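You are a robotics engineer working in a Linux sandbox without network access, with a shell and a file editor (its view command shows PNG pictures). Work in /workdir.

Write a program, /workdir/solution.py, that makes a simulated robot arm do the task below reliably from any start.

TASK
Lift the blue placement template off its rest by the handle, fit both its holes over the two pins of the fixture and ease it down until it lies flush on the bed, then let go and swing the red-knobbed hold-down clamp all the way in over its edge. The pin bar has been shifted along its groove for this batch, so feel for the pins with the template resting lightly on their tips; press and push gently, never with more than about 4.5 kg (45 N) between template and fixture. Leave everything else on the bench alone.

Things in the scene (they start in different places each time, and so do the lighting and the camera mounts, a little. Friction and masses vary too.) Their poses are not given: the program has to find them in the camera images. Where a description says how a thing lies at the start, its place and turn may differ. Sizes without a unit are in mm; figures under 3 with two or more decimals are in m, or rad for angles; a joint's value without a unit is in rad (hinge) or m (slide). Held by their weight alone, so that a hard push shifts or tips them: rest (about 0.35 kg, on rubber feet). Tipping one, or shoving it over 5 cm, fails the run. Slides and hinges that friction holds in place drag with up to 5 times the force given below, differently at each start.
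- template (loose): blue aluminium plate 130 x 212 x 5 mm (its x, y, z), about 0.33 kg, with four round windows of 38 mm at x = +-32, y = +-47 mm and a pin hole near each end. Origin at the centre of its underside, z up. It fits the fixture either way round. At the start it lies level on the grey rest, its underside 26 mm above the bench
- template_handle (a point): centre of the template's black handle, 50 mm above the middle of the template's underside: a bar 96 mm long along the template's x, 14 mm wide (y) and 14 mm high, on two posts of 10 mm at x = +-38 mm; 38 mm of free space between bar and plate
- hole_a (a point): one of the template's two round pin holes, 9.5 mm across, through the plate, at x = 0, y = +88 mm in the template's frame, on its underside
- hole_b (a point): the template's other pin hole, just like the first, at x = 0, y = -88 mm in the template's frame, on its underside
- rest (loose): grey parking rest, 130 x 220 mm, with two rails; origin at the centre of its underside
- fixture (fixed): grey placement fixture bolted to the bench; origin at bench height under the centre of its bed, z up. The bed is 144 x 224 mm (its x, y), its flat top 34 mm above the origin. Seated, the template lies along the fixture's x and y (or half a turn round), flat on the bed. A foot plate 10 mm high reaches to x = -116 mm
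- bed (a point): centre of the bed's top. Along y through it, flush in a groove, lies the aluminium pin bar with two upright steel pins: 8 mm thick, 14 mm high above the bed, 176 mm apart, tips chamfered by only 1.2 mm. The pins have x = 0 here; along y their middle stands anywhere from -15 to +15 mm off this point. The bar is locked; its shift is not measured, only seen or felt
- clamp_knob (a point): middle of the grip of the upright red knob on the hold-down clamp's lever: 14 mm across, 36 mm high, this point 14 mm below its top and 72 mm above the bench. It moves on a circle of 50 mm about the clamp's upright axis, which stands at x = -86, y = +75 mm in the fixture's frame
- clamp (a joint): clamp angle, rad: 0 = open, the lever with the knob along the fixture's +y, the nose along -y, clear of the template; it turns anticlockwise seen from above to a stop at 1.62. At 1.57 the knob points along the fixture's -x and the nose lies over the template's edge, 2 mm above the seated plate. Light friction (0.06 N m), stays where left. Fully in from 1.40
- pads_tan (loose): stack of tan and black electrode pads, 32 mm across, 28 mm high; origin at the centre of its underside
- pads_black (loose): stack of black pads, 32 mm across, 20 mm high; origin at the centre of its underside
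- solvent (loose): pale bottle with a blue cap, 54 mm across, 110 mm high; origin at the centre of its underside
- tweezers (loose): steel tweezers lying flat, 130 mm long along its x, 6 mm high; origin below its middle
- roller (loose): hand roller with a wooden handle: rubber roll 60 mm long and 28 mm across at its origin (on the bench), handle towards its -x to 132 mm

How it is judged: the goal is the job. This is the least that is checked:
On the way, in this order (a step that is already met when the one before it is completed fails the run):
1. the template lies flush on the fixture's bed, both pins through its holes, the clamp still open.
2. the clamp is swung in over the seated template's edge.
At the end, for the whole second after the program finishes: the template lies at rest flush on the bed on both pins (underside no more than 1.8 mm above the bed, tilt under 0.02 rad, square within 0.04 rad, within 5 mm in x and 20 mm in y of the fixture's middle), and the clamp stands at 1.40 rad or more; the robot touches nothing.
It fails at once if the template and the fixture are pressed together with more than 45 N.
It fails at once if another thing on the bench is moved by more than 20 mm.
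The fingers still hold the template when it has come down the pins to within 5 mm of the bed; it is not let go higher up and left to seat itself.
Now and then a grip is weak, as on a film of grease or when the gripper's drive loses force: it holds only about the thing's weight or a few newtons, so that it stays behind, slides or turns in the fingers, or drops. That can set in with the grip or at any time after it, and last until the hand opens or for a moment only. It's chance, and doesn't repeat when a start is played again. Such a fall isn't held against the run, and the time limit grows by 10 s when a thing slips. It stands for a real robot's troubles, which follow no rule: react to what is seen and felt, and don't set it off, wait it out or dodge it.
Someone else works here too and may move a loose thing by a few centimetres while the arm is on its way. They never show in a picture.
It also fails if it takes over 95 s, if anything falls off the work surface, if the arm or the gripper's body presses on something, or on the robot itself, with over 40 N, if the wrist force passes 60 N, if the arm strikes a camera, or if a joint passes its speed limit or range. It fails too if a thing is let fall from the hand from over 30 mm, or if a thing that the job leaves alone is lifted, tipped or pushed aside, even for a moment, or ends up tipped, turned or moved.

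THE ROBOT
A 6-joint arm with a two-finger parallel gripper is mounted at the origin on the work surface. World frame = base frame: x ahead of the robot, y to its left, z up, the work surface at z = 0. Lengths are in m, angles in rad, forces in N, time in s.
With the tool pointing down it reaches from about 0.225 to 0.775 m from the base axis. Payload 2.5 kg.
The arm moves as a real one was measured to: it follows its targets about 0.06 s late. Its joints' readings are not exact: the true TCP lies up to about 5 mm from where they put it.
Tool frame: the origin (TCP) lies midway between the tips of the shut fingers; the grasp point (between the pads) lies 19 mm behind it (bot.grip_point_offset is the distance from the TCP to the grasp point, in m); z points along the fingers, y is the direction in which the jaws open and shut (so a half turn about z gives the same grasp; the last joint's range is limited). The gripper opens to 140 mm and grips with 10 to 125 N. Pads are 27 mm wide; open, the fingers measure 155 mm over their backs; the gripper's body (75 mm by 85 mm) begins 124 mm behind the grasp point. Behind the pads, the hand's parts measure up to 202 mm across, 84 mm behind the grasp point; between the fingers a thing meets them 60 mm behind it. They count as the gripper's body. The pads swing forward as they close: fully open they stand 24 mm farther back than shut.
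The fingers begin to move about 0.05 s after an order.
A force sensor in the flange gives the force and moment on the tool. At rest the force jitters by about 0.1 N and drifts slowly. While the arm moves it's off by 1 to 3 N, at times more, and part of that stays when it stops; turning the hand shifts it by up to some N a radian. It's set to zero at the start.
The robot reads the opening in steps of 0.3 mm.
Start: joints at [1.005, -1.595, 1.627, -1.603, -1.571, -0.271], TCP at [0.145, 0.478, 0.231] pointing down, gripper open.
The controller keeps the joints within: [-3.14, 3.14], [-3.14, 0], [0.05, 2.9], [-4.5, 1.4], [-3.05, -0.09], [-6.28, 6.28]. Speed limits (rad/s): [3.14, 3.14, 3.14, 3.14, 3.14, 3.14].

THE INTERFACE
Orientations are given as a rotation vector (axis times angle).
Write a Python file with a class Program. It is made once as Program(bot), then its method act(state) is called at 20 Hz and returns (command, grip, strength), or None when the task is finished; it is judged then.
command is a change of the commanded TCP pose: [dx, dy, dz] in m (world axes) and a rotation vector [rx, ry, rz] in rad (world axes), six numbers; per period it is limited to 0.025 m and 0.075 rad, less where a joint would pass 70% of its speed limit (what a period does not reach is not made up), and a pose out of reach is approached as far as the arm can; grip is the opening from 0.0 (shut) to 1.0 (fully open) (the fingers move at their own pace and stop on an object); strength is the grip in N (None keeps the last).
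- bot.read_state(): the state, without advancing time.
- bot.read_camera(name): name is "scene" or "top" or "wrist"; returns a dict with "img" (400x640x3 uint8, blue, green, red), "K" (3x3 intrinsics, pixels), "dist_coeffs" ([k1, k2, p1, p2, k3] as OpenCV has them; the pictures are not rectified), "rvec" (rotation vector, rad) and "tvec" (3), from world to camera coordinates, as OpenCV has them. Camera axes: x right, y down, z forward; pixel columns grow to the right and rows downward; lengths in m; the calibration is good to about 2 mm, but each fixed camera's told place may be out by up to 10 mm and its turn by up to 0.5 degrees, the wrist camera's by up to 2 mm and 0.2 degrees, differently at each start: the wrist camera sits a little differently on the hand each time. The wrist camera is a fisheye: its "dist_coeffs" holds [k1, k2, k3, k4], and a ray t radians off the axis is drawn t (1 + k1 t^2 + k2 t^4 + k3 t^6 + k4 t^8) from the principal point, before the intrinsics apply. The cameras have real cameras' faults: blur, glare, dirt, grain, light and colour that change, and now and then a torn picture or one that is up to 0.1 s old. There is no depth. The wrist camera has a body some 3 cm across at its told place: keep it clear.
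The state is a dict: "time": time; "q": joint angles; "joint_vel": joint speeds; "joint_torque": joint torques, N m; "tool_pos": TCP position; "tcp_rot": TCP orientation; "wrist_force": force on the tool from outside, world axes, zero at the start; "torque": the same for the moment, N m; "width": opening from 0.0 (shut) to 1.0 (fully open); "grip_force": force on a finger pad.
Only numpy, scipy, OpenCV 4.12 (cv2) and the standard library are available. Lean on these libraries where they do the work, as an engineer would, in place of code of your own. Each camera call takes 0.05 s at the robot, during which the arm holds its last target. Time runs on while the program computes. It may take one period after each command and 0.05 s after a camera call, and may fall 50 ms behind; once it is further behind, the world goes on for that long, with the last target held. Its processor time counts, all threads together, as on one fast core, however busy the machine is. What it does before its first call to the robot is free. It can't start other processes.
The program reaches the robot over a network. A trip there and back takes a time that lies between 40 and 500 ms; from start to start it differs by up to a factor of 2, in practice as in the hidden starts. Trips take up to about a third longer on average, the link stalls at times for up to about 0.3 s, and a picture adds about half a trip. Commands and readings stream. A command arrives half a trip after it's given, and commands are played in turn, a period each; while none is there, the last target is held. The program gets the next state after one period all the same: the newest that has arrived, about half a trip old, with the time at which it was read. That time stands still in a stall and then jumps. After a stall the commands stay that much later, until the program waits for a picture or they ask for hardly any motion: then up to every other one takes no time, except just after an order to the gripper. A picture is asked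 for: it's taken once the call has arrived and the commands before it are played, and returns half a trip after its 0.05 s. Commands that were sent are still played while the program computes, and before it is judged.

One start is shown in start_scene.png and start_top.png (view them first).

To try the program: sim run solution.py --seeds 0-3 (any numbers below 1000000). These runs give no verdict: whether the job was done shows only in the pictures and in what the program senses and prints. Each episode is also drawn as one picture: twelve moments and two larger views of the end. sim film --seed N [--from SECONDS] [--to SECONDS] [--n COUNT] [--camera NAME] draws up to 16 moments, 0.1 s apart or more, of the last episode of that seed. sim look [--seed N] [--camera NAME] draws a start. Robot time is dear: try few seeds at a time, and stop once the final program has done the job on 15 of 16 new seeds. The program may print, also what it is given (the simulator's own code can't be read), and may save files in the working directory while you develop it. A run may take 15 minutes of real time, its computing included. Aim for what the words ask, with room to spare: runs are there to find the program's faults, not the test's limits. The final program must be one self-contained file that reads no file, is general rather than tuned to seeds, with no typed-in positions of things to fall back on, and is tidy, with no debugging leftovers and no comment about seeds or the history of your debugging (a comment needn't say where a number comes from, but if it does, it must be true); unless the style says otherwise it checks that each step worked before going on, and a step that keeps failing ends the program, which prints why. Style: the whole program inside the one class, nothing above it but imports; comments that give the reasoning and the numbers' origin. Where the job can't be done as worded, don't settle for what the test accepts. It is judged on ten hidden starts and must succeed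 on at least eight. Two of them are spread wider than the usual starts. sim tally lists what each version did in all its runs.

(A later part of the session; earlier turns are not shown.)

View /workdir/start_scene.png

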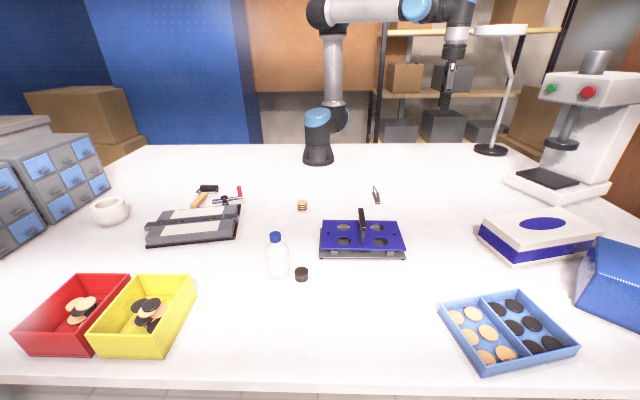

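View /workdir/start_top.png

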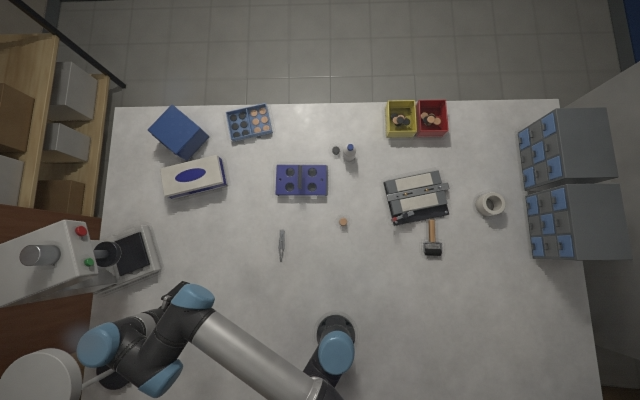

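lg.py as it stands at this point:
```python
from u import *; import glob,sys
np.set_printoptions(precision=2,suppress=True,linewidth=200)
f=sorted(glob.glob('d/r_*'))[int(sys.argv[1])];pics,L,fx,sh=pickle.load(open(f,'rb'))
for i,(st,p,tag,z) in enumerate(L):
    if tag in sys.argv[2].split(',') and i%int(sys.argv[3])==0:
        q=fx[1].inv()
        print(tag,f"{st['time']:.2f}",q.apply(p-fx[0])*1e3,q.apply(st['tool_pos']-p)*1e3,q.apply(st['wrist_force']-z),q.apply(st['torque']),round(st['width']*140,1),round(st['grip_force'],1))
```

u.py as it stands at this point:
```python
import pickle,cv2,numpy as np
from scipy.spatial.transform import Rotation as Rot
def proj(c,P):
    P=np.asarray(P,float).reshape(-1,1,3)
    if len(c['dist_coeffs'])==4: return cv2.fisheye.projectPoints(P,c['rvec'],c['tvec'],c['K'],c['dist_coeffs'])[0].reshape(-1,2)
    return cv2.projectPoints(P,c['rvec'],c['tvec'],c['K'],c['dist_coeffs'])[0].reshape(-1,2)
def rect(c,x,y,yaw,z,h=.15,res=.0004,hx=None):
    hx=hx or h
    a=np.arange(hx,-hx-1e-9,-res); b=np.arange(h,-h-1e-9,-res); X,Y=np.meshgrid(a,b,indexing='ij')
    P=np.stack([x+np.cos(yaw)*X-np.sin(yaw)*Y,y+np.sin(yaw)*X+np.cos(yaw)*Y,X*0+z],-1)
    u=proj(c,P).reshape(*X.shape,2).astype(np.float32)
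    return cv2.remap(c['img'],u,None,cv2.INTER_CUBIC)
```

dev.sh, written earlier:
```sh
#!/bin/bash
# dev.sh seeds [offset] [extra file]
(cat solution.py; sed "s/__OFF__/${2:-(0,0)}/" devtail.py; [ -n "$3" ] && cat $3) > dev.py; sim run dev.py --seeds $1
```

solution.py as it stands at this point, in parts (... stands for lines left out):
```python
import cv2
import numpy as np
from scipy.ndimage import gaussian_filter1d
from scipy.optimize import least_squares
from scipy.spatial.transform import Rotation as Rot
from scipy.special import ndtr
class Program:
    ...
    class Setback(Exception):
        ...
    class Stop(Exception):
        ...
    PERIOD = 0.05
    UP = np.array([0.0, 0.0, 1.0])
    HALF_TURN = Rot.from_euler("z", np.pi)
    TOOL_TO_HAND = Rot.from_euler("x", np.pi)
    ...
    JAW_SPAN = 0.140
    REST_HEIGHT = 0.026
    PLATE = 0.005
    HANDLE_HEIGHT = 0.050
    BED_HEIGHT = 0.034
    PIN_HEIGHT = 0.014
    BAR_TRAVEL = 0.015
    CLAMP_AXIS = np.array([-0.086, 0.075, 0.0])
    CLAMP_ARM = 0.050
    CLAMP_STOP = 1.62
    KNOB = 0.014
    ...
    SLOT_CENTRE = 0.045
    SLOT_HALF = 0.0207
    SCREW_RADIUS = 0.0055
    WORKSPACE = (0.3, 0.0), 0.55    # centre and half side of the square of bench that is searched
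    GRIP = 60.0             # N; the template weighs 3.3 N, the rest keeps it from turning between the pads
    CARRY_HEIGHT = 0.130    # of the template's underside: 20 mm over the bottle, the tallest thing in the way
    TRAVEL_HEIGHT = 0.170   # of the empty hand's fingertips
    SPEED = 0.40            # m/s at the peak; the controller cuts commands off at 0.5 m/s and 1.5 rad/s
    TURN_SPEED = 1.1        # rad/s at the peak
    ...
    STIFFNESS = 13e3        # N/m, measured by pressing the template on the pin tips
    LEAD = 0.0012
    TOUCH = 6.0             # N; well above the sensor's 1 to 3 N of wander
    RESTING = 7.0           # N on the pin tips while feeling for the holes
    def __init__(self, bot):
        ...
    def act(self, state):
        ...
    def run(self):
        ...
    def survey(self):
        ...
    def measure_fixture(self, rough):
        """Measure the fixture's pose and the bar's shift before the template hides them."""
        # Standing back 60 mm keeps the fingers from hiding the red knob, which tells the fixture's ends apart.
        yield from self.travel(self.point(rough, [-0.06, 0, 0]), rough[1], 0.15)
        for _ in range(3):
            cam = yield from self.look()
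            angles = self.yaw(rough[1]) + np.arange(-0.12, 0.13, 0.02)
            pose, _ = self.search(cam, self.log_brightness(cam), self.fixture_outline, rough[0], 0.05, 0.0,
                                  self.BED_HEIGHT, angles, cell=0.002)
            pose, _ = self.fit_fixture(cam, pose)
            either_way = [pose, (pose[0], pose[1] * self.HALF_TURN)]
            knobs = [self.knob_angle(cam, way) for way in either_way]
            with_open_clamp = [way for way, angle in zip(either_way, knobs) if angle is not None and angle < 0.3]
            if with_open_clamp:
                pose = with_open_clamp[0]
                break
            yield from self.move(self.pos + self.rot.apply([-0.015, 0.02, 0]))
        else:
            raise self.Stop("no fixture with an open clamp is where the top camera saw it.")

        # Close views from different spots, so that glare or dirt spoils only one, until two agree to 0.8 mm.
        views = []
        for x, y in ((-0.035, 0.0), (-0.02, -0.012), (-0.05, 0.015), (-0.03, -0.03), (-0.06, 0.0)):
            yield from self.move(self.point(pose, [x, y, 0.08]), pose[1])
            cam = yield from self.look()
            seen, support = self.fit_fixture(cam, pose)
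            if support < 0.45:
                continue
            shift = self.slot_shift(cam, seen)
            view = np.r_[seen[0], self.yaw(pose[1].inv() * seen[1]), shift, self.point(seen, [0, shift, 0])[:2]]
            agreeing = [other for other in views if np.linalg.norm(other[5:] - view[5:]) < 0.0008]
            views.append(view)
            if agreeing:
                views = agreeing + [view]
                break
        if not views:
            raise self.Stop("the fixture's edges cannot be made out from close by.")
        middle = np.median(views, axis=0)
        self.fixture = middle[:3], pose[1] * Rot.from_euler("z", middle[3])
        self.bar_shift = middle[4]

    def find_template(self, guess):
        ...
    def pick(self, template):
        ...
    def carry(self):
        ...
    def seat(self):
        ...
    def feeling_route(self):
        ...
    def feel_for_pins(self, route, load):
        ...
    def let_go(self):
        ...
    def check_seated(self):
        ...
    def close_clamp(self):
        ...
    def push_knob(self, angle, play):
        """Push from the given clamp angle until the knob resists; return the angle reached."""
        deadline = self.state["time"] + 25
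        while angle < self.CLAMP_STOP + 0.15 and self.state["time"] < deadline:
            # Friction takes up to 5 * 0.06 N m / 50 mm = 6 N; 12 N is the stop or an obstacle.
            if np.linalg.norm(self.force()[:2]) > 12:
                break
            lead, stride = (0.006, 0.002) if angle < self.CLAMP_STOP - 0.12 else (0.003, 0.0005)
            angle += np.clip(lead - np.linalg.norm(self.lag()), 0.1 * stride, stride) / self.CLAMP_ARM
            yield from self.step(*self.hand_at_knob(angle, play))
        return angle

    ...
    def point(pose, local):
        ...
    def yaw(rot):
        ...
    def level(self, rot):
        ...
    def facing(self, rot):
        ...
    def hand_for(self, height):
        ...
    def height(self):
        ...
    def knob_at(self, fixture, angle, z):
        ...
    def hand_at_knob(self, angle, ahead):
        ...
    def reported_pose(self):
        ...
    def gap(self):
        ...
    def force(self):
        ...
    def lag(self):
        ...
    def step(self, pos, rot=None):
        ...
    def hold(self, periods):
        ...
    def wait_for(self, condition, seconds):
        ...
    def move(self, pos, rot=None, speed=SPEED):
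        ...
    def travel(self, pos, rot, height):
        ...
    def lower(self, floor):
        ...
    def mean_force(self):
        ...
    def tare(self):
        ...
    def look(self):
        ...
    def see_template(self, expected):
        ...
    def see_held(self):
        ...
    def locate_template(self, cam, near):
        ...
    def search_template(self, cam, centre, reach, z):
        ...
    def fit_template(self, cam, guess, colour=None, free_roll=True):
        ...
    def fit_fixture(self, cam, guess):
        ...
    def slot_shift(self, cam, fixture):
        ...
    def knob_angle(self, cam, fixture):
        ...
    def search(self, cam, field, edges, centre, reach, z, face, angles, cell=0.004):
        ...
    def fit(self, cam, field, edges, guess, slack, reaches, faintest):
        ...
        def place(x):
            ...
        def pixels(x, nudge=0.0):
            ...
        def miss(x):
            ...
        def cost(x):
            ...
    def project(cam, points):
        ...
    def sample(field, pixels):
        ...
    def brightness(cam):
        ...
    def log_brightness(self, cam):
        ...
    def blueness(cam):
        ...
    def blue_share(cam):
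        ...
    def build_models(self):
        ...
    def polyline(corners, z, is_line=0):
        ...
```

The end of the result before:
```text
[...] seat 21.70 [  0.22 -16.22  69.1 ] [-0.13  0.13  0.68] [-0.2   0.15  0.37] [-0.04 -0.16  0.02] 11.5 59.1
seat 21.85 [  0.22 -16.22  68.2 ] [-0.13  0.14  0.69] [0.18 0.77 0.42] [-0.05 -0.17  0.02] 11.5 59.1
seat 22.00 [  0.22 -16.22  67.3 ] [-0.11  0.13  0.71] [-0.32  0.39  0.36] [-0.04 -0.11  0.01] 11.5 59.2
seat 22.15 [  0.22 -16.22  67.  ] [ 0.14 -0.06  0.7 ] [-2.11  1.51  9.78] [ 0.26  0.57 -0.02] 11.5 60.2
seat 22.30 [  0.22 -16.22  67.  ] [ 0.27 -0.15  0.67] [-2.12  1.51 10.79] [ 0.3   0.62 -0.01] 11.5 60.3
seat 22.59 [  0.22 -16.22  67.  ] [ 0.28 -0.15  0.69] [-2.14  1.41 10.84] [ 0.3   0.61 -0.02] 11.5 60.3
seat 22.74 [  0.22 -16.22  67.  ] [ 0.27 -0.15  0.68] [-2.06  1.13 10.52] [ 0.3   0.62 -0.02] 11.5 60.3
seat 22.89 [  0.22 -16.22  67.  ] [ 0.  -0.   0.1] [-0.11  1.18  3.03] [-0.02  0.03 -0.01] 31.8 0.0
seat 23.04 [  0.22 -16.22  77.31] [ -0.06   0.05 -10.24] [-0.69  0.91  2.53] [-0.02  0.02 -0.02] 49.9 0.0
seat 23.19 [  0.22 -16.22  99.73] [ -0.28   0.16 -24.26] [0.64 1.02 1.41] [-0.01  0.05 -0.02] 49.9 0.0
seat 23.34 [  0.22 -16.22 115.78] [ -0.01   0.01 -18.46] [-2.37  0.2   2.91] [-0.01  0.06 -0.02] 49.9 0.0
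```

```bash
cd /workdir; python3 - <<'E'
s=open('solution.py').read()
s=s.replace('''            # Friction takes up to 5 * 0.06 N m / 50 mm = 6 N; 12 N is the stop or an obstacle.
            if np.linalg.norm(self.force()[:2]) > 12:
                break
            lead, stride = (0.006, 0.002)''','''            # Friction takes up to 5 * 0.06 N m / 50 mm = 6 N; 13 N is the stop or an obstacle. The force reading
            # wanders by several N as the hand turns, so use the moment, with the fingertips 0.27 m from the sensor.
            if np.linalg.norm(self.state["torque"][:2]) > 13 * 0.27:
                break
            lead, stride = (0.005, 0.002)''').replace("self.CLAMP_STOP + 0.15","self.CLAMP_STOP + 0.2")
open('solution.py','w').write(s)
E
./dev.sh 2 "(0,3.2)"; ./dev.sh 14 "(2.8,-1)";./dev.sh 12 "(-1.1,1.1)"; ./dev.sh 27 "(0,9)"
```

```text
seed 2: ran (47.18 s, 1.35 s of it while the program computed)
  peaks (forces smoothed over 0.04 s; joint_speed as a share of its limit): {'wrist_N': 19.0, 'joint_speed': 0.41}
  printed:
    5.5 fix [501.27 220.21  -3.14] -0.208 4.8 4
    8.4 tem [ 576.84 -274.76   25.54] [-0.   -0.   -0.62] moved [-15.16  -6.76  -0.46]
    At 15.5 s the template slid in the fingers as it was lifted; taking the template afresh.
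    17.7 tem [ 576.45 -275.55   26.66] [-0.   -0.   -0.62] moved [ -0.94  -2.19 -30.82]
    21.7 held [ -0.05  -0.66 -31.64] [-0.   -0.   -3.21] 59
    26.8 held [ -0.59  -0.15 -36.56] [-0.  0. -2.] 66
    27.4   F [-0.34 -1.19 -2.97] [-0.23 -0.09 18.72] [ 0. -0. -0.]
    28.6   F [-1.23  0.72 11.58] [ 0.17 -0.3  15.94] [-0.    0.   -1.85]
    32.4   felt 8
    35.3   F [-5.18 -1.56 11.65] [ 1.15 -2.33  2.98] [-0.    0.   -2.16]
    36.4 seated [ 1.15 -2.85  2.34] [-0.   -0.   -2.31]
    39.1 knob 0.05
    44.2 pushed 1.672 [ 8.01  7.54 -6.17]
    45.9 knob 1.624
    Done at 45.9 s: template seated, clamp seen at 1.62 rad.
seed 2 drawn, picture: /workdir/pics/film_8_2.png
1 run
seed 14: ran (40.04 s, 1.18 s of it while the program computed)
  peaks (forces smoothed over 0.04 s; joint_speed as a share of its limit): {'wrist_N': 17.17, 'joint_speed': 0.37}
  printed:
    6.5 fix [ 675.08 -175.44   -1.17] 0.177 7.4 4
    9.7 tem [534.56 295.82  25.32] [-0.   -0.    0.08] moved [  6.56 -12.18  -0.68]
    13.7 held [ -0.41  -0.23 -31.36] [-0.   -0.    1.83] 59
    18.8 held [ -0.38  -0.11 -30.17] [-0.   -0.   -0.61] 59
    20.6   F [-2.09  1.78  8.84] [-0.09 -0.42 15.41] [-0.   -0.    0.66]
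    21.7   F [-0.82  0.65  7.8 ] [-0.16 -0.33 15.57] [-0.   -0.    0.58]
    25.0   felt 8
    27.7   F [-5.62  2.43  6.39] [-1.56  0.17  2.41] [-0.   -0.    0.32]
    28.9 seated [-1.74  0.03  2.04] [-0.    0.   -0.06]
    31.5 knob 0.083
    37.1 pushed 1.668 [-6.45 10.21  5.84]
    38.7 knob 1.612
    Done at 38.7 s: template seated, clamp seen at 1.61 rad.
seed 14 drawn, picture: /workdir/pics/film_9_14.png
1 run
seed 12: ran (34.51 s, 1.21 s of it while the program computed)
  peaks (forces smoothed over 0.04 s; joint_speed as a share of its limit): {'wrist_N': 20.12, 'joint_speed': 0.4}
  printed:
    5.5 fix [498.4  304.26  -1.02] -0.143 0.4 4
    8.6 tem [ 542.69 -255.04   26.58] [-0.   -0.   -0.36] moved [ -1.31 -11.04   0.58]
    12.6 held [ -0.28   0.33 -30.84] [-0.  -0.  -1.1] 59
    18.0 held [  0.13   0.35 -30.96] [ 0.   -0.   -0.28] 59
    22.4   F [-0.92 -3.95 13.2 ] [ 1.03 -0.27  1.94] [-0.   -0.   -1.95]
    23.6 seated [ 1.33 -0.54  2.23] [-0.   -0.    0.62]
    26.2 knob 0.041
    31.5 pushed 1.677 [ 3.74 11.07 -5.46]
    33.2 knob 1.614
    Done at 33.2 s: template seated, clamp seen at 1.61 rad.
seed 12 drawn, picture: /workdir/pics/film_10_12.png
1 run
seed 27: ran (46.12 s, 1.21 s of it while the program computed)
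  peaks (forces smoothed over 0.04 s; joint_speed as a share of its limit): {'wrist_N': 16.56, 'joint_speed': 0.38}
  printed:
    6.3 fix [ 516.03 -170.86   -2.22] -0.093 12.2 4
    8.9 tem [656.91 141.66  23.54] [-0.    0.   -0.24] moved [-7.09 -2.34 -2.46]
    12.9 held [  0.06  -1.52 -30.96] [-0.   -0.    0.98] 59
    17.1 held [  0.02  -1.59 -29.86] [-0.   -0.    0.31] 59
    19.3   F [-2.91  1.28 13.2 ] [ 0.22 -0.43 15.26] [-0.   -0.   -0.38]
    30.9   felt 2
    34.0   F [-3.36  1.1  13.14] [ 0.11 -8.5   1.68] [-0.   -0.   -1.04]
    35.1 seated [-0.1  -8.91  3.19] [-0. -0.  2.]
    38.0 knob 0.055
    43.2 pushed 1.652 [6.66 7.85 2.79]
    44.8 knob 1.624
    Done at 44.8 s: template seated, clamp seen at 1.62 rad.
seed 27 drawn, picture: /workdir/pics/film_11_27.png
1 run
```

```bash
cd /workdir; python3 lg.py -4 pick,carry 3 | cut -c1-200 | awk '{print $1,$2,$(NF-1),$NF,$0}' | cut -c1-150 | sed -n '12,140p'
```

```bash
cd /workdir; python3 -c "
from u import *; import glob
pics,L,fx,sh=pickle.load(open(sorted(glob.glob('d/r_*'))[-4],'rb'))
I=[cv2.putText(cv2.resize(c['img'][130:290,220:440],None,fx=1.8,fy=1.8),f'{t} {s[\"time\"]:.1f}',(5,20),0,.6,(0,0,255),2) for t,c,s in pics if t in('pick','carry','clamp')]
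I+=[I[0]*0]*(-len(I)%4)
cv2.imwrite('m.png',np.vstack([np.hstack(I[i:i+4]) for i in range(0,len(I),4)]))"
```

View /workdir/m.png

```text
pick 10.56 69.9 0.0 pick 10.56 [ 176.54 -467.17   60.16] [-0.21 -0.34 -0.14] [-1.97 -1.78 -0.41] [-0.01 -0.01 -0.01] 69.9 0.0
pick 10.71 49.9 0.0 pick 10.71 [ 176.54 -467.17   60.16] [0.02 0.01 0.01] [-1.48 -1.35 -0.65] [-0.02 -0.   -0.02] 49.9 0.0
pick 10.86 12.6 29.4 pick 10.86 [ 176.54 -467.17   60.16] [0.09 0.14 0.02] [-7.33 -7.42 15.36] [-0.78  1.29 -0.  ] 12.6 29.4
pick 11.01 11.5 60.1 pick 11.01 [ 176.54 -467.17   60.16] [0.18 0.02 0.26] [-2.   -0.76  2.12] [ 0.17  0.03 -0.06] 11.5 60.1
pick 11.16 13.4 14.3 pick 11.16 [ 176.54 -467.17   60.94] [ 0.08  0.03 -0.68] [-1.24 -0.9  -0.21] [-0.   -0.24 -0.02] 13.4 14.3
pick 11.31 13.7 7.5 pick 11.31 [ 176.54 -467.17   64.66] [-0.06  0.1  -3.95] [-1.97 -1.2  -0.78] [ 0.07 -0.04 -0.02] 13.7 7.5
pick 11.46 13.7 7.0 pick 11.46 [ 176.54 -467.17   70.1 ] [-0.07  0.08 -6.  ] [-2.79 -1.14 -0.64] [ 0.03 -0.01 -0.02] 13.7 7.0
pick 11.61 13.7 6.2 pick 11.61 [ 176.54 -467.17   75.18] [-0.04  0.03 -5.71] [-2.95 -0.62 -1.31] [-0.04  0.01 -0.01] 13.7 6.2
pick 11.76 13.7 7.2 pick 11.76 [ 176.54 -467.17   77.96] [-0.   -0.01 -3.27] [-1.47 -0.67  0.02] [-0.11  0.04 -0.  ] 13.7 7.2
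pick 11.91 13.4 7.3 pick 11.91 [ 176.54 -467.17   78.16] [ 0.   -0.05 -0.4 ] [-2.08 -1.31 -0.24] [-0.11  0.04 -0.01] 13.4 7.3
pick 12.06 13.4 7.3 pick 12.06 [ 176.54 -467.17   78.16] [ 0.03 -0.06  0.01] [-1.72 -1.97 -0.36] [-0.16 -0.09 -0.  ] 13.4 7.3
pick 12.34 13.4 7.3 pick 12.34 [ 176.54 -467.17   78.16] [ 0.02 -0.06  0.01] [-1.63 -1.76 -0.18] [-0.15 -0.08 -0.  ] 13.4 7.3
pick 12.49 13.4 7.3 pick 12.49 [ 176.54 -467.17   77.56] [ 0.03 -0.06  0.62] [ 0.15 -0.21  0.13] [-0.16 -0.08 -0.  ] 13.4 7.3
pick 12.64 13.4 7.5 pick 12.64 [ 176.54 -467.17   76.66] [ 0.05 -0.06  1.07] [-0.99 -0.51  1.5 ] [-0.1   0.03 -0.01] 13.4 7.5
pick 12.79 13.4 7.7 pick 12.79 [ 176.54 -467.17   75.76] [ 0.04 -0.06  1.07] [-0.92  0.07  1.12] [-0.08  0.03 -0.03] 13.4 7.7
pick 12.94 13.4 7.9 pick 12.94 [ 176.54 -467.17   74.86] [ 0.04 -0.05  1.06] [-0.94 -0.36  1.42] [-0.09  0.04 -0.01] 13.4 7.9
pick 13.09 13.4 8.1 pick 13.09 [ 176.54 -467.17   73.96] [ 0.04 -0.06  1.06] [-0.75  0.28  0.96] [-0.09  0.02 -0.01] 13.4 8.1
pick 13.24 13.4 8.2 pick 13.24 [ 176.54 -467.17   73.06] [ 0.05 -0.05  1.06] [-1.27 -0.06  0.79] [-0.06  0.03 -0.01] 13.4 8.2
pick 13.39 13.4 8.4 pick 13.39 [ 176.54 -467.17   72.16] [ 0.05 -0.04  1.07] [-0.77  0.09  1.22] [-0.07  0.04 -0.01] 13.4 8.4
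pick 13.54 13.7 7.9 pick 13.54 [ 176.54 -467.17   71.26] [ 0.04 -0.03  1.06] [-1.74  0.1   1.26] [-0.07  0.01 -0.02] 13.7 7.9
pick 13.69 13.7 7.6 pick 13.69 [ 176.54 -467.17   70.36] [ 0.05 -0.04  1.07] [-0.26  0.58  0.76] [-0.05  0.01 -0.01] 13.7 7.6
pick 13.84 13.7 7.6 pick 13.84 [ 176.54 -467.17   69.46] [ 0.04 -0.03  1.06] [0.1  0.33 0.4 ] [-0.04  0.01  0.  ] 13.7 7.6
pick 13.99 13.7 7.6 pick 13.99 [ 176.54 -467.17   68.56] [ 0.05 -0.01  1.06] [-0.42  0.84  0.36] [-0.02 -0.   -0.01] 13.7 7.6
pick 14.14 13.7 7.6 pick 14.14 [ 176.54 -467.17   67.66] [ 0.05 -0.01  1.06] [-0.1   1.11  1.1 ] [-0.02  0.   -0.01] 13.7 7.6
pick 14.29 13.7 7.6 pick 14.29 [ 176.54 -467.17   66.76] [0.05 0.   1.06] [-0.4   0.89  0.09] [-0.01 -0.01 -0.01] 13.7 7.6
pick 14.44 13.7 7.6 pick 14.44 [ 176.54 -467.17   65.86] [0.06 0.   1.06] [-0.29  0.94  1.16] [-0.01 -0.02 -0.02] 13.7 7.6
pick 14.59 13.7 7.6 pick 14.59 [ 176.54 -467.17   64.96] [ 0.07 -0.01  1.07] [-0.6   1.6   1.26] [ 0.01 -0.   -0.02] 13.7 7.6
pick 14.74 13.7 7.6 pick 14.74 [ 176.54 -467.17   64.06] [0.05 0.01 1.05] [-0.22  1.18  0.91] [ 0.02 -0.03 -0.01] 13.7 7.6
pick 14.89 13.7 7.6 pick 14.89 [ 176.54 -467.17   63.16] [0.06 0.01 1.06] [-0.66  1.16  0.72] [ 0.02 -0.01 -0.02] 13.7 7.6
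pick 15.04 13.7 7.6 pick 15.04 [ 176.54 -467.17   62.26] [0.06 0.02 1.06] [-1.04  1.01  1.14] [ 0.05 -0.03 -0.02] 13.7 7.6
pick 15.19 13.7 7.6 pick 15.19 [ 176.54 -467.17   61.36] [0.06 0.03 1.06] [-1.52  1.08  0.88] [ 0.05 -0.04 -0.03] 13.7 7.6
pick 15.34 13.7 7.6 pick 15.34 [ 176.54 -467.17   60.46] [0.07 0.03 1.06] [-0.75  1.42  1.13] [ 0.06 -0.04 -0.02] 13.7 7.6
pick 15.49 13.7 7.6 pick 15.49 [ 176.54 -467.17   59.86] [0.06 0.03 0.76] [-0.77  1.5   2.36] [ 0.06 -0.03 -0.03] 13.7 7.6
pick 15.64 21.6 0.0 pick 15.64 [ 176.54 -467.17   59.86] [0.   0.03 0.02] [-1.24  0.91  1.04] [-0.04 -0.   -0.03] 21.6 0.0
pick 15.79 49.9 0.0 pick 15.79 [ 176.54 -467.17   64.63] [-0.01  0.01 -4.79] [-1.21  0.83  0.95] [-0.03 -0.   -0.03] 49.9 0.0
pick 15.94 49.9 0.0 pick 15.94 [ 176.54 -467.17   84.86] [ -0.29   0.12 -21.36] [ 0.04  1.31 -0.67] [-0.   -0.01 -0.02] 49.9 0.0
pick 16.09 49.9 0.0 pick 16.09 [ 176.54 -467.17  105.08] [ -0.13   0.05 -22.72] [-1.53  2.17  0.41] [-0.01 -0.01 -0.03] 49.9 0.0
pick 17.59 49.9 0.0 pick 17.59 [ 131.25 -447.62  172.24] [-0.59  0.3   0.98] [ 0.26  0.29 -0.95] [ 0.   -0.   -0.01] 49.9 0.0
pick 18.02 57.8 0.0 pick 18.02 [ 139.24 -451.51  159.74] [-7.96  3.89 12.7 ] [-0.84 -0.55  1.36] [ 0.05  0.08 -0.01] 57.8 0.0
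pick 18.17 69.9 0.0 pick 18.17 [ 153.41 -458.41  137.56] [-14.94   7.34  24.08] [0.09 0.73 1.59] [ 0.01  0.08 -0.03] 69.9 0.0
pick 18.32 69.9 0.0 pick 18.32 [ 167.57 -465.31  115.39] [-15.54   7.6   24.7 ] [0.71 1.27 1.15] [-0.02  0.02 -0.03] 69.9 0.0
pick 18.47 69.9 0.0 pick 18.47 [ 175.56 -469.2   102.88] [-9.38  4.55 14.47] [-0.1   1.42  0.21] [-0.03 -0.07 -0.04] 69.9 0.0
pick 18.62 69.9 0.0 pick 18.62 [ 176.13 -469.47  101.99] [-1.38  0.61  1.47] [-1.05  0.01 -1.1 ] [-0.06 -0.11 -0.03] 69.9 0.0
pick 18.77 69.9 0.0 pick 18.77 [ 176.13 -469.47  101.99] [-0.06  0.01 -0.24] [-0.2   0.44  0.37] [-0.01 -0.02 -0.02] 69.9 0.0
pick 19.06 69.9 0.0 pick 19.06 [ 176.13 -469.29   93.39] [ 0.03 -0.19  8.54] [-0.95  0.75  0.82] [-0.01  0.   -0.03] 69.9 0.0
pick 19.21 69.9 0.0 pick 19.21 [ 176.12 -468.89   74.66] [ 0.26 -0.5  20.25] [-0.99  0.38  2.18] [-0.03  0.   -0.02] 69.9 0.0
pick 19.36 69.9 0.0 pick 19.36 [ 176.11 -468.6    61.26] [ 0.06 -0.34 15.42] [-0.91  0.63 -1.12] [-0.01 -0.01 -0.03] 69.9 0.0
pick 19.51 69.9 0.0 pick 19.51 [ 176.11 -468.58   60.24] [-0.23  0.06  1.81] [-0.76  0.08 -1.42] [-0.01 -0.   -0.03] 69.9 0.0
pick 19.66 69.9 0.0 pick 19.66 [ 176.11 -468.58   60.24] [-0.08  0.04 -0.17] [-1.49  0.51  0.41] [-0.01 -0.02 -0.03] 69.9 0.0
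pick 19.95 69.9 0.0 pick 19.95 [ 176.28 -467.94   60.36] [-0.16 -0.62 -0.11] [-1.24  0.15  0.05] [-0.03  0.   -0.03] 69.9 0.0
pick 20.10 62.2 0.0 pick 20.10 [ 176.28 -467.94   60.36] [ 0. -0.  0.] [-1.57 -0.01 -0.6 ] [ 0.   -0.01 -0.03] 62.2 0.0
pick 20.25 24.7 0.0 pick 20.25 [ 176.28 -467.94   60.36] [-0.    0.01 -0.  ] [-1.52  0.01 -0.11] [-0.   -0.01 -0.03] 24.7 0.0
pick 20.40 11.5 60.1 pick 20.40 [ 176.28 -467.94   60.36] [0.18 0.02 0.26] [-1.35  1.12  2.5 ] [ 0.17  0.   -0.05] 11.5 60.1
pick 20.55 11.5 60.1 pick 20.55 [ 176.28 -467.94   60.55] [0.18 0.02 0.07] [-1.37  0.77  2.21] [ 0.17  0.01 -0.05] 11.5 60.1
pick 20.70 11.5 59.7 pick 20.70 [ 176.28 -467.94   63.33] [ 0.12  0.04 -2.65] [-0.5   0.65 -1.69] [-0.05 -0.2  -0.03] 11.5 59.7
pick 20.85 11.5 59.5 pick 20.85 [ 176.28 -467.94   68.42] [-0.26  0.12 -5.78] [-1.09 -0.05 -3.44] [-0.   -0.   -0.02] 11.5 59.5
pick 21.00 11.5 59.5 pick 21.00 [ 176.28 -467.94   73.86] [-0.23  0.11 -6.33] [-0.64  1.09 -2.68] [-0.02  0.   -0.02] 11.5 59.5
pick 21.15 11.5 59.5 pick 21.15 [ 176.28 -467.94   77.58] [-0.19  0.09 -4.55] [-1.29 -0.31 -2.86] [-0.   -0.01 -0.02] 11.5 59.5
pick 21.30 11.5 59.5 pick 21.30 [ 176.28 -467.94   78.36] [-0.15  0.08 -1.34] [-1.19  1.21 -3.46] [-0.02 -0.01 -0.01] 11.5 59.5
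pick 21.45 11.5 59.5 pick 21.45 [ 176.28 -467.94   78.36] [-0.13  0.07 -0.24] [-0.71  0.28 -3.38] [-0.01 -0.02 -0.03] 11.5 59.5
carry 21.74 11.5 59.5 carry 21.74 [ 176.28 -467.94   82.64] [-0.2  0.1 -4.6] [-0.48  0.46 -3.48] [-0.01 -0.01 -0.03] 11.5 59.5
carry 21.89 11.5 59.5 carry 21.89 [ 176.28 -467.94  102.82] [ -0.46   0.21 -21.53] [ 0.77 -0.74 -3.78] [0.   0.01 0.  ] 11.5 59.5
carry 22.04 11.5 59.5 carry 22.04 [ 176.28 -467.94  131.18] [ -0.4    0.18 -31.33] [-1.01  0.1  -3.86] [ 0.01 -0.01 -0.03] 11.5 59.5
carry 22.19 11.5 59.5 carry 22.19 [ 176.28 -467.94  155.35] [ -0.16   0.07 -27.4 ] [-1.07  0.87 -2.28] [-0.01 -0.   -0.02] 11.5 59.5
carry 22.34 11.5 59.5 carry 22.34 [ 176.28 -467.94  164.78] [  0.03  -0.01 -11.65] [ 0.    0.45 -1.26] [-0.01  0.02 -0.01] 11.5 59.5
carry 22.49 11.5 59.5 carry 22.49 [ 174.94 -464.32  164.75] [ 1.43 -3.64 -0.31] [-1.26 -0.49 -2.06] [-0.06 -0.03 -0.03] 11.5 59.5
carry 22.64 11.5 59.5 carry 22.64 [ 170.97 -453.57  164.68] [  3.97 -11.26  -0.3 ] [-0.29 -0.76 -2.15] [-0.13 -0.03 -0.02] 11.5 59.5
carry 22.79 11.5 59.5 carry 22.79 [ 164.48 -436.01  164.57] [  6.77 -18.79  -0.27] [-1.29 -1.07 -2.05] [-0.13 -0.04 -0.03] 11.5 59.5
carry 22.94 11.5 59.5 carry 22.94 [ 155.67 -412.19  164.41] [  9.34 -25.69  -0.21] [-0.23 -1.   -3.82] [-0.11 -0.03 -0.02] 11.5 59.5
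carry 23.09 11.5 59.5 carry 23.09 [ 144.8  -382.81  164.22] [ 11.62 -31.81  -0.14] [-0.92  0.06 -3.08] [-0.12 -0.03 -0.03] 11.5 59.5
carry 23.24 11.5 59.5 carry 23.24 [ 132.22 -348.79  163.99] [ 13.54 -36.96  -0.09] [ 0.15 -1.21 -3.43] [-0.09 -0.02 -0.01] 11.5 59.5
carry 23.39 11.5 59.5 carry 23.39 [ 118.3  -311.14  163.75] [ 15.05 -40.99  -0.03] [-0.7   1.   -3.28] [-0.07 -0.03 -0.01] 11.5 59.5
carry 23.54 11.5 59.5 carry 23.54 [ 103.47 -271.02  163.48] [ 16.1  -43.79   0.01] [-0.05  0.67 -2.62] [-0.06 -0.01 -0.02] 11.5 59.5
carry 23.69 11.5 59.5 carry 23.69 [  88.16 -229.64  163.21] [ 16.64 -45.24   0.03] [-0.    0.05 -1.53] [-0.03 -0.01 -0.01] 11.5 59.5
carry 23.84 11.5 59.5 carry 23.84 [  72.86 -188.26  162.94] [ 16.69 -45.33   0.06] [ 0.12 -1.73 -1.81] [-0.    0.   -0.02] 11.5 59.5
carry 23.99 11.5 59.5 carry 23.99 [  58.03 -148.14  162.67] [ 16.2  -44.06   0.06] [-1.27 -0.75 -3.26] [ 0.01 -0.   -0.02] 11.5 59.5
carry 24.14 11.5 59.2 carry 24.14 [  44.11 -110.49  162.43] [ 15.23 -41.44   0.05] [ 1.2   1.91 -1.62] [ 0.    0.03 -0.03] 11.5 59.2
carry 24.24 12.9 24.7 carry 24.24 [ 31.52 -76.46 162.2 ] [ 18.36 -49.85   0.13] [-0.82 -0.59 -0.96] [ 0.05  0.01 -0.04] 12.9 24.7
carry 24.44 11.0 65.5 carry 24.44 [ 20.66 -47.09 162.01] [ 14.56 -39.73   0.01] [ 0.37 -1.17 -4.48] [-0.11 -0.06 -0.02] 11.0 65.5
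carry 24.59 11.0 65.5 carry 24.59 [ 11.85 -23.27 161.85] [ 11.96 -32.76  -0.03] [ 1.18  0.97 -3.41] [ 0.06  0.01 -0.01] 11.0 65.5
carry 24.74 11.0 65.5 carry 24.74 [  5.36  -5.71 161.74] [  8.92 -24.62  -0.09] [-0.6   0.65 -3.96] [ 0.04  0.   -0.02] 11.0 65.5
carry 24.89 11.0 65.5 carry 24.89 [  1.39   5.04 161.67] [  5.63 -15.76  -0.16] [ 0.91  1.07 -3.33] [ 0.08  0.02 -0.  ] 11.0 65.5
carry 25.04 11.0 65.5 carry 25.04 [  0.05   8.66 161.64] [ 2.15 -6.42 -0.24] [-1.27  1.15 -3.83] [ 0.08  0.01 -0.03] 11.0 65.5
carry 25.19 11.0 65.5 carry 25.19 [  0.05   8.66 152.32] [-0.04 -0.51  9.04] [ 0.27  0.6  -3.91] [ 0.11  0.03 -0.01] 11.0 65.5
carry 25.34 11.0 65.6 carry 25.34 [  0.05   8.66 130.8 ] [ 0.06  0.09 25.96] [-0.09 -1.32 -2.77] [ 0.01 -0.04 -0.02] 11.0 65.6
carry 25.49 11.0 65.5 carry 25.49 [  0.05   8.66 111.93] [-0.02 -0.   26.03] [-1.16 -1.14 -0.92] [-0.01 -0.03 -0.03] 11.0 65.5
carry 25.64 11.0 65.5 carry 25.64 [  0.05   8.66 107.64] [-0.32 -0.13  8.98] [-0.22  0.82 -2.48] [-0.03 -0.   -0.03] 11.0 65.5
carry 25.79 11.0 65.5 carry 25.79 [  0.05   8.66 107.64] [-0.42 -0.19 -0.34] [-0.21  0.11 -3.22] [-0.02 -0.   -0.03] 11.0 65.5
carry 26.11 11.0 65.5 carry 26.11 [  0.19   8.51 103.13] [-0.34  0.08  4.24] [ 0.47  0.17 -2.3 ] [-0.02 -0.02 -0.01] 11.0 65.5
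carry 26.26 11.0 65.6 carry 26.26 [ 0.59  8.09 90.81] [-0.39  0.46 13.07] [-1.   -0.61 -1.86] [ 0.01 -0.03 -0.02] 11.0 65.6
carry 26.41 11.0 65.5 carry 26.41 [ 0.63  8.04 89.6 ] [-0.4  -0.05  2.03] [-0.02  0.43 -4.01] [-0.03 -0.03 -0.03] 11.0 65.5
carry 26.56 11.0 65.5 carry 26.56 [ 0.63  8.04 89.6 ] [-0.28 -0.12 -0.42] [-0.08 -0.71 -3.08] [ 0.02 -0.02 -0.03] 11.0 65.5
```

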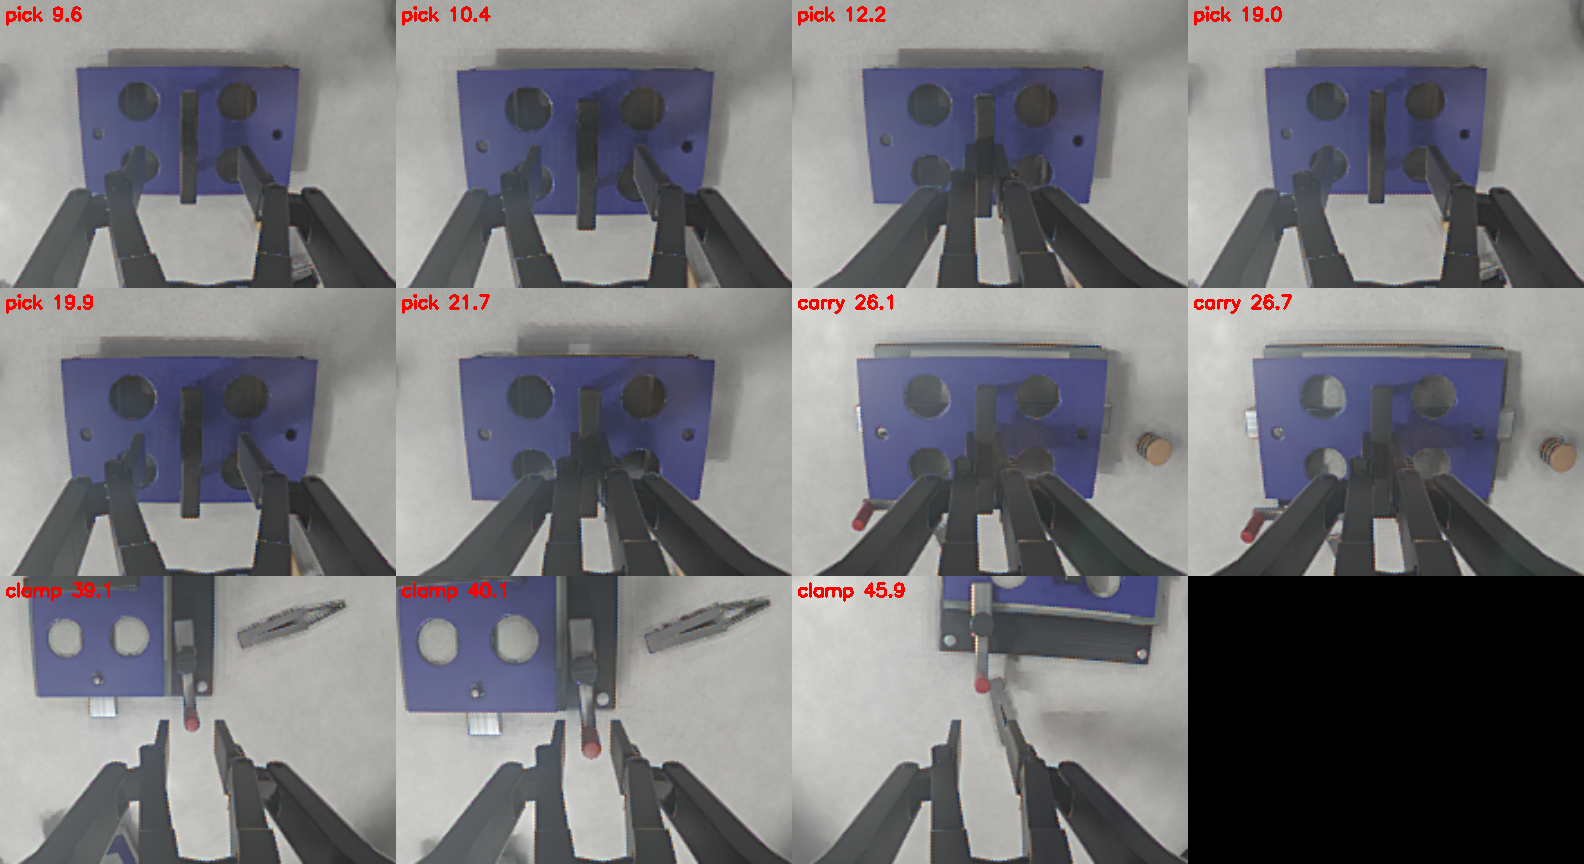

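```bash
cd /workdir; python3 - <<'E'
s=open('solution.py').read()
s=s.replace('''        self.fixture = middle[:3], pose''','''        # Touching down shows the bed to be 2 mm higher, relative to the template, than the pictures make it.
        self.fixture = middle[:3] + 0.002 * self.UP, pose''')
open('solution.py','w').write(s)
E
mk(){ cat > drop.py <<E

_Q=Program
class Program(_Q):
    n=0
    def act(s,st):
        r=super().act(st)
        if r and (s.n or (s.tag=='carry' and s.pos[2]>$2 and np.linalg.norm((s.pos-s.fixture[0])[:2])<$1)):
            s.n+=1
            if s.n<6: return r[0],.2,r[2]
        return r
E
}; mk 0.17 0.1; ./dev.sh 3 "(0,0)" drop.py
```

```text
seed 3: ran (48.85 s, 1.45 s of it while the program computed)
  peaks (forces smoothed over 0.04 s; joint_speed as a share of its limit): {'wrist_N': 15.82, 'joint_speed': 0.39}
  printed:
    5.4 fix [646.1  182.48   1.13] 0.095 7.3 4
    8.1 tem [ 461.87 -182.11   25.45] [-0.  -0.  -0.3] moved [-2.13  1.89 -0.55]
    At 15.1 s the template slid in the fingers as it was lifted; taking the template afresh.
    17.3 tem [ 461.36 -182.05   25.68] [-0.  -0.  -0.3] moved [ -1.29  -0.82 -32.24]
    21.1 held [ -0.13  -0.07 -31.83] [-0.   -0.   -2.43] 59
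    At 23.4 s the template slipped out of the fingers; taking the template afresh.
    25.2 tem [498.27  49.99   5.65] [ 0.   -0.1   0.18] moved [-110.75  -65.85 -157.09]
    29.1 held [ -0.06   0.22 -31.7 ] [-0.    0.   -1.07] 59
    32.6 held [  0.23   0.11 -31.77] [-0.    0.    0.58] 59
    33.2   F [-0.16  0.21 -0.69] [-0.28  0.   18.6 ] [-0.  0.  0.]
    37.2   F [-1.1   0.62  7.86] [ 1.   -0.44 -0.19] [-0.  -0.  -1.4]
    38.2 seated [ 0.84 -0.71 -0.45] [-0.   -0.   -0.76]
    40.9 knob 0.101
    45.9 pushed 1.687 [ 6.63 13.82 -3.41]
    47.5 knob 1.628
    Done at 47.5 s: template seated, clamp seen at 1.63 rad.
seed 3 drawn, picture: /workdir/pics/film_12_3.png
1 run
```

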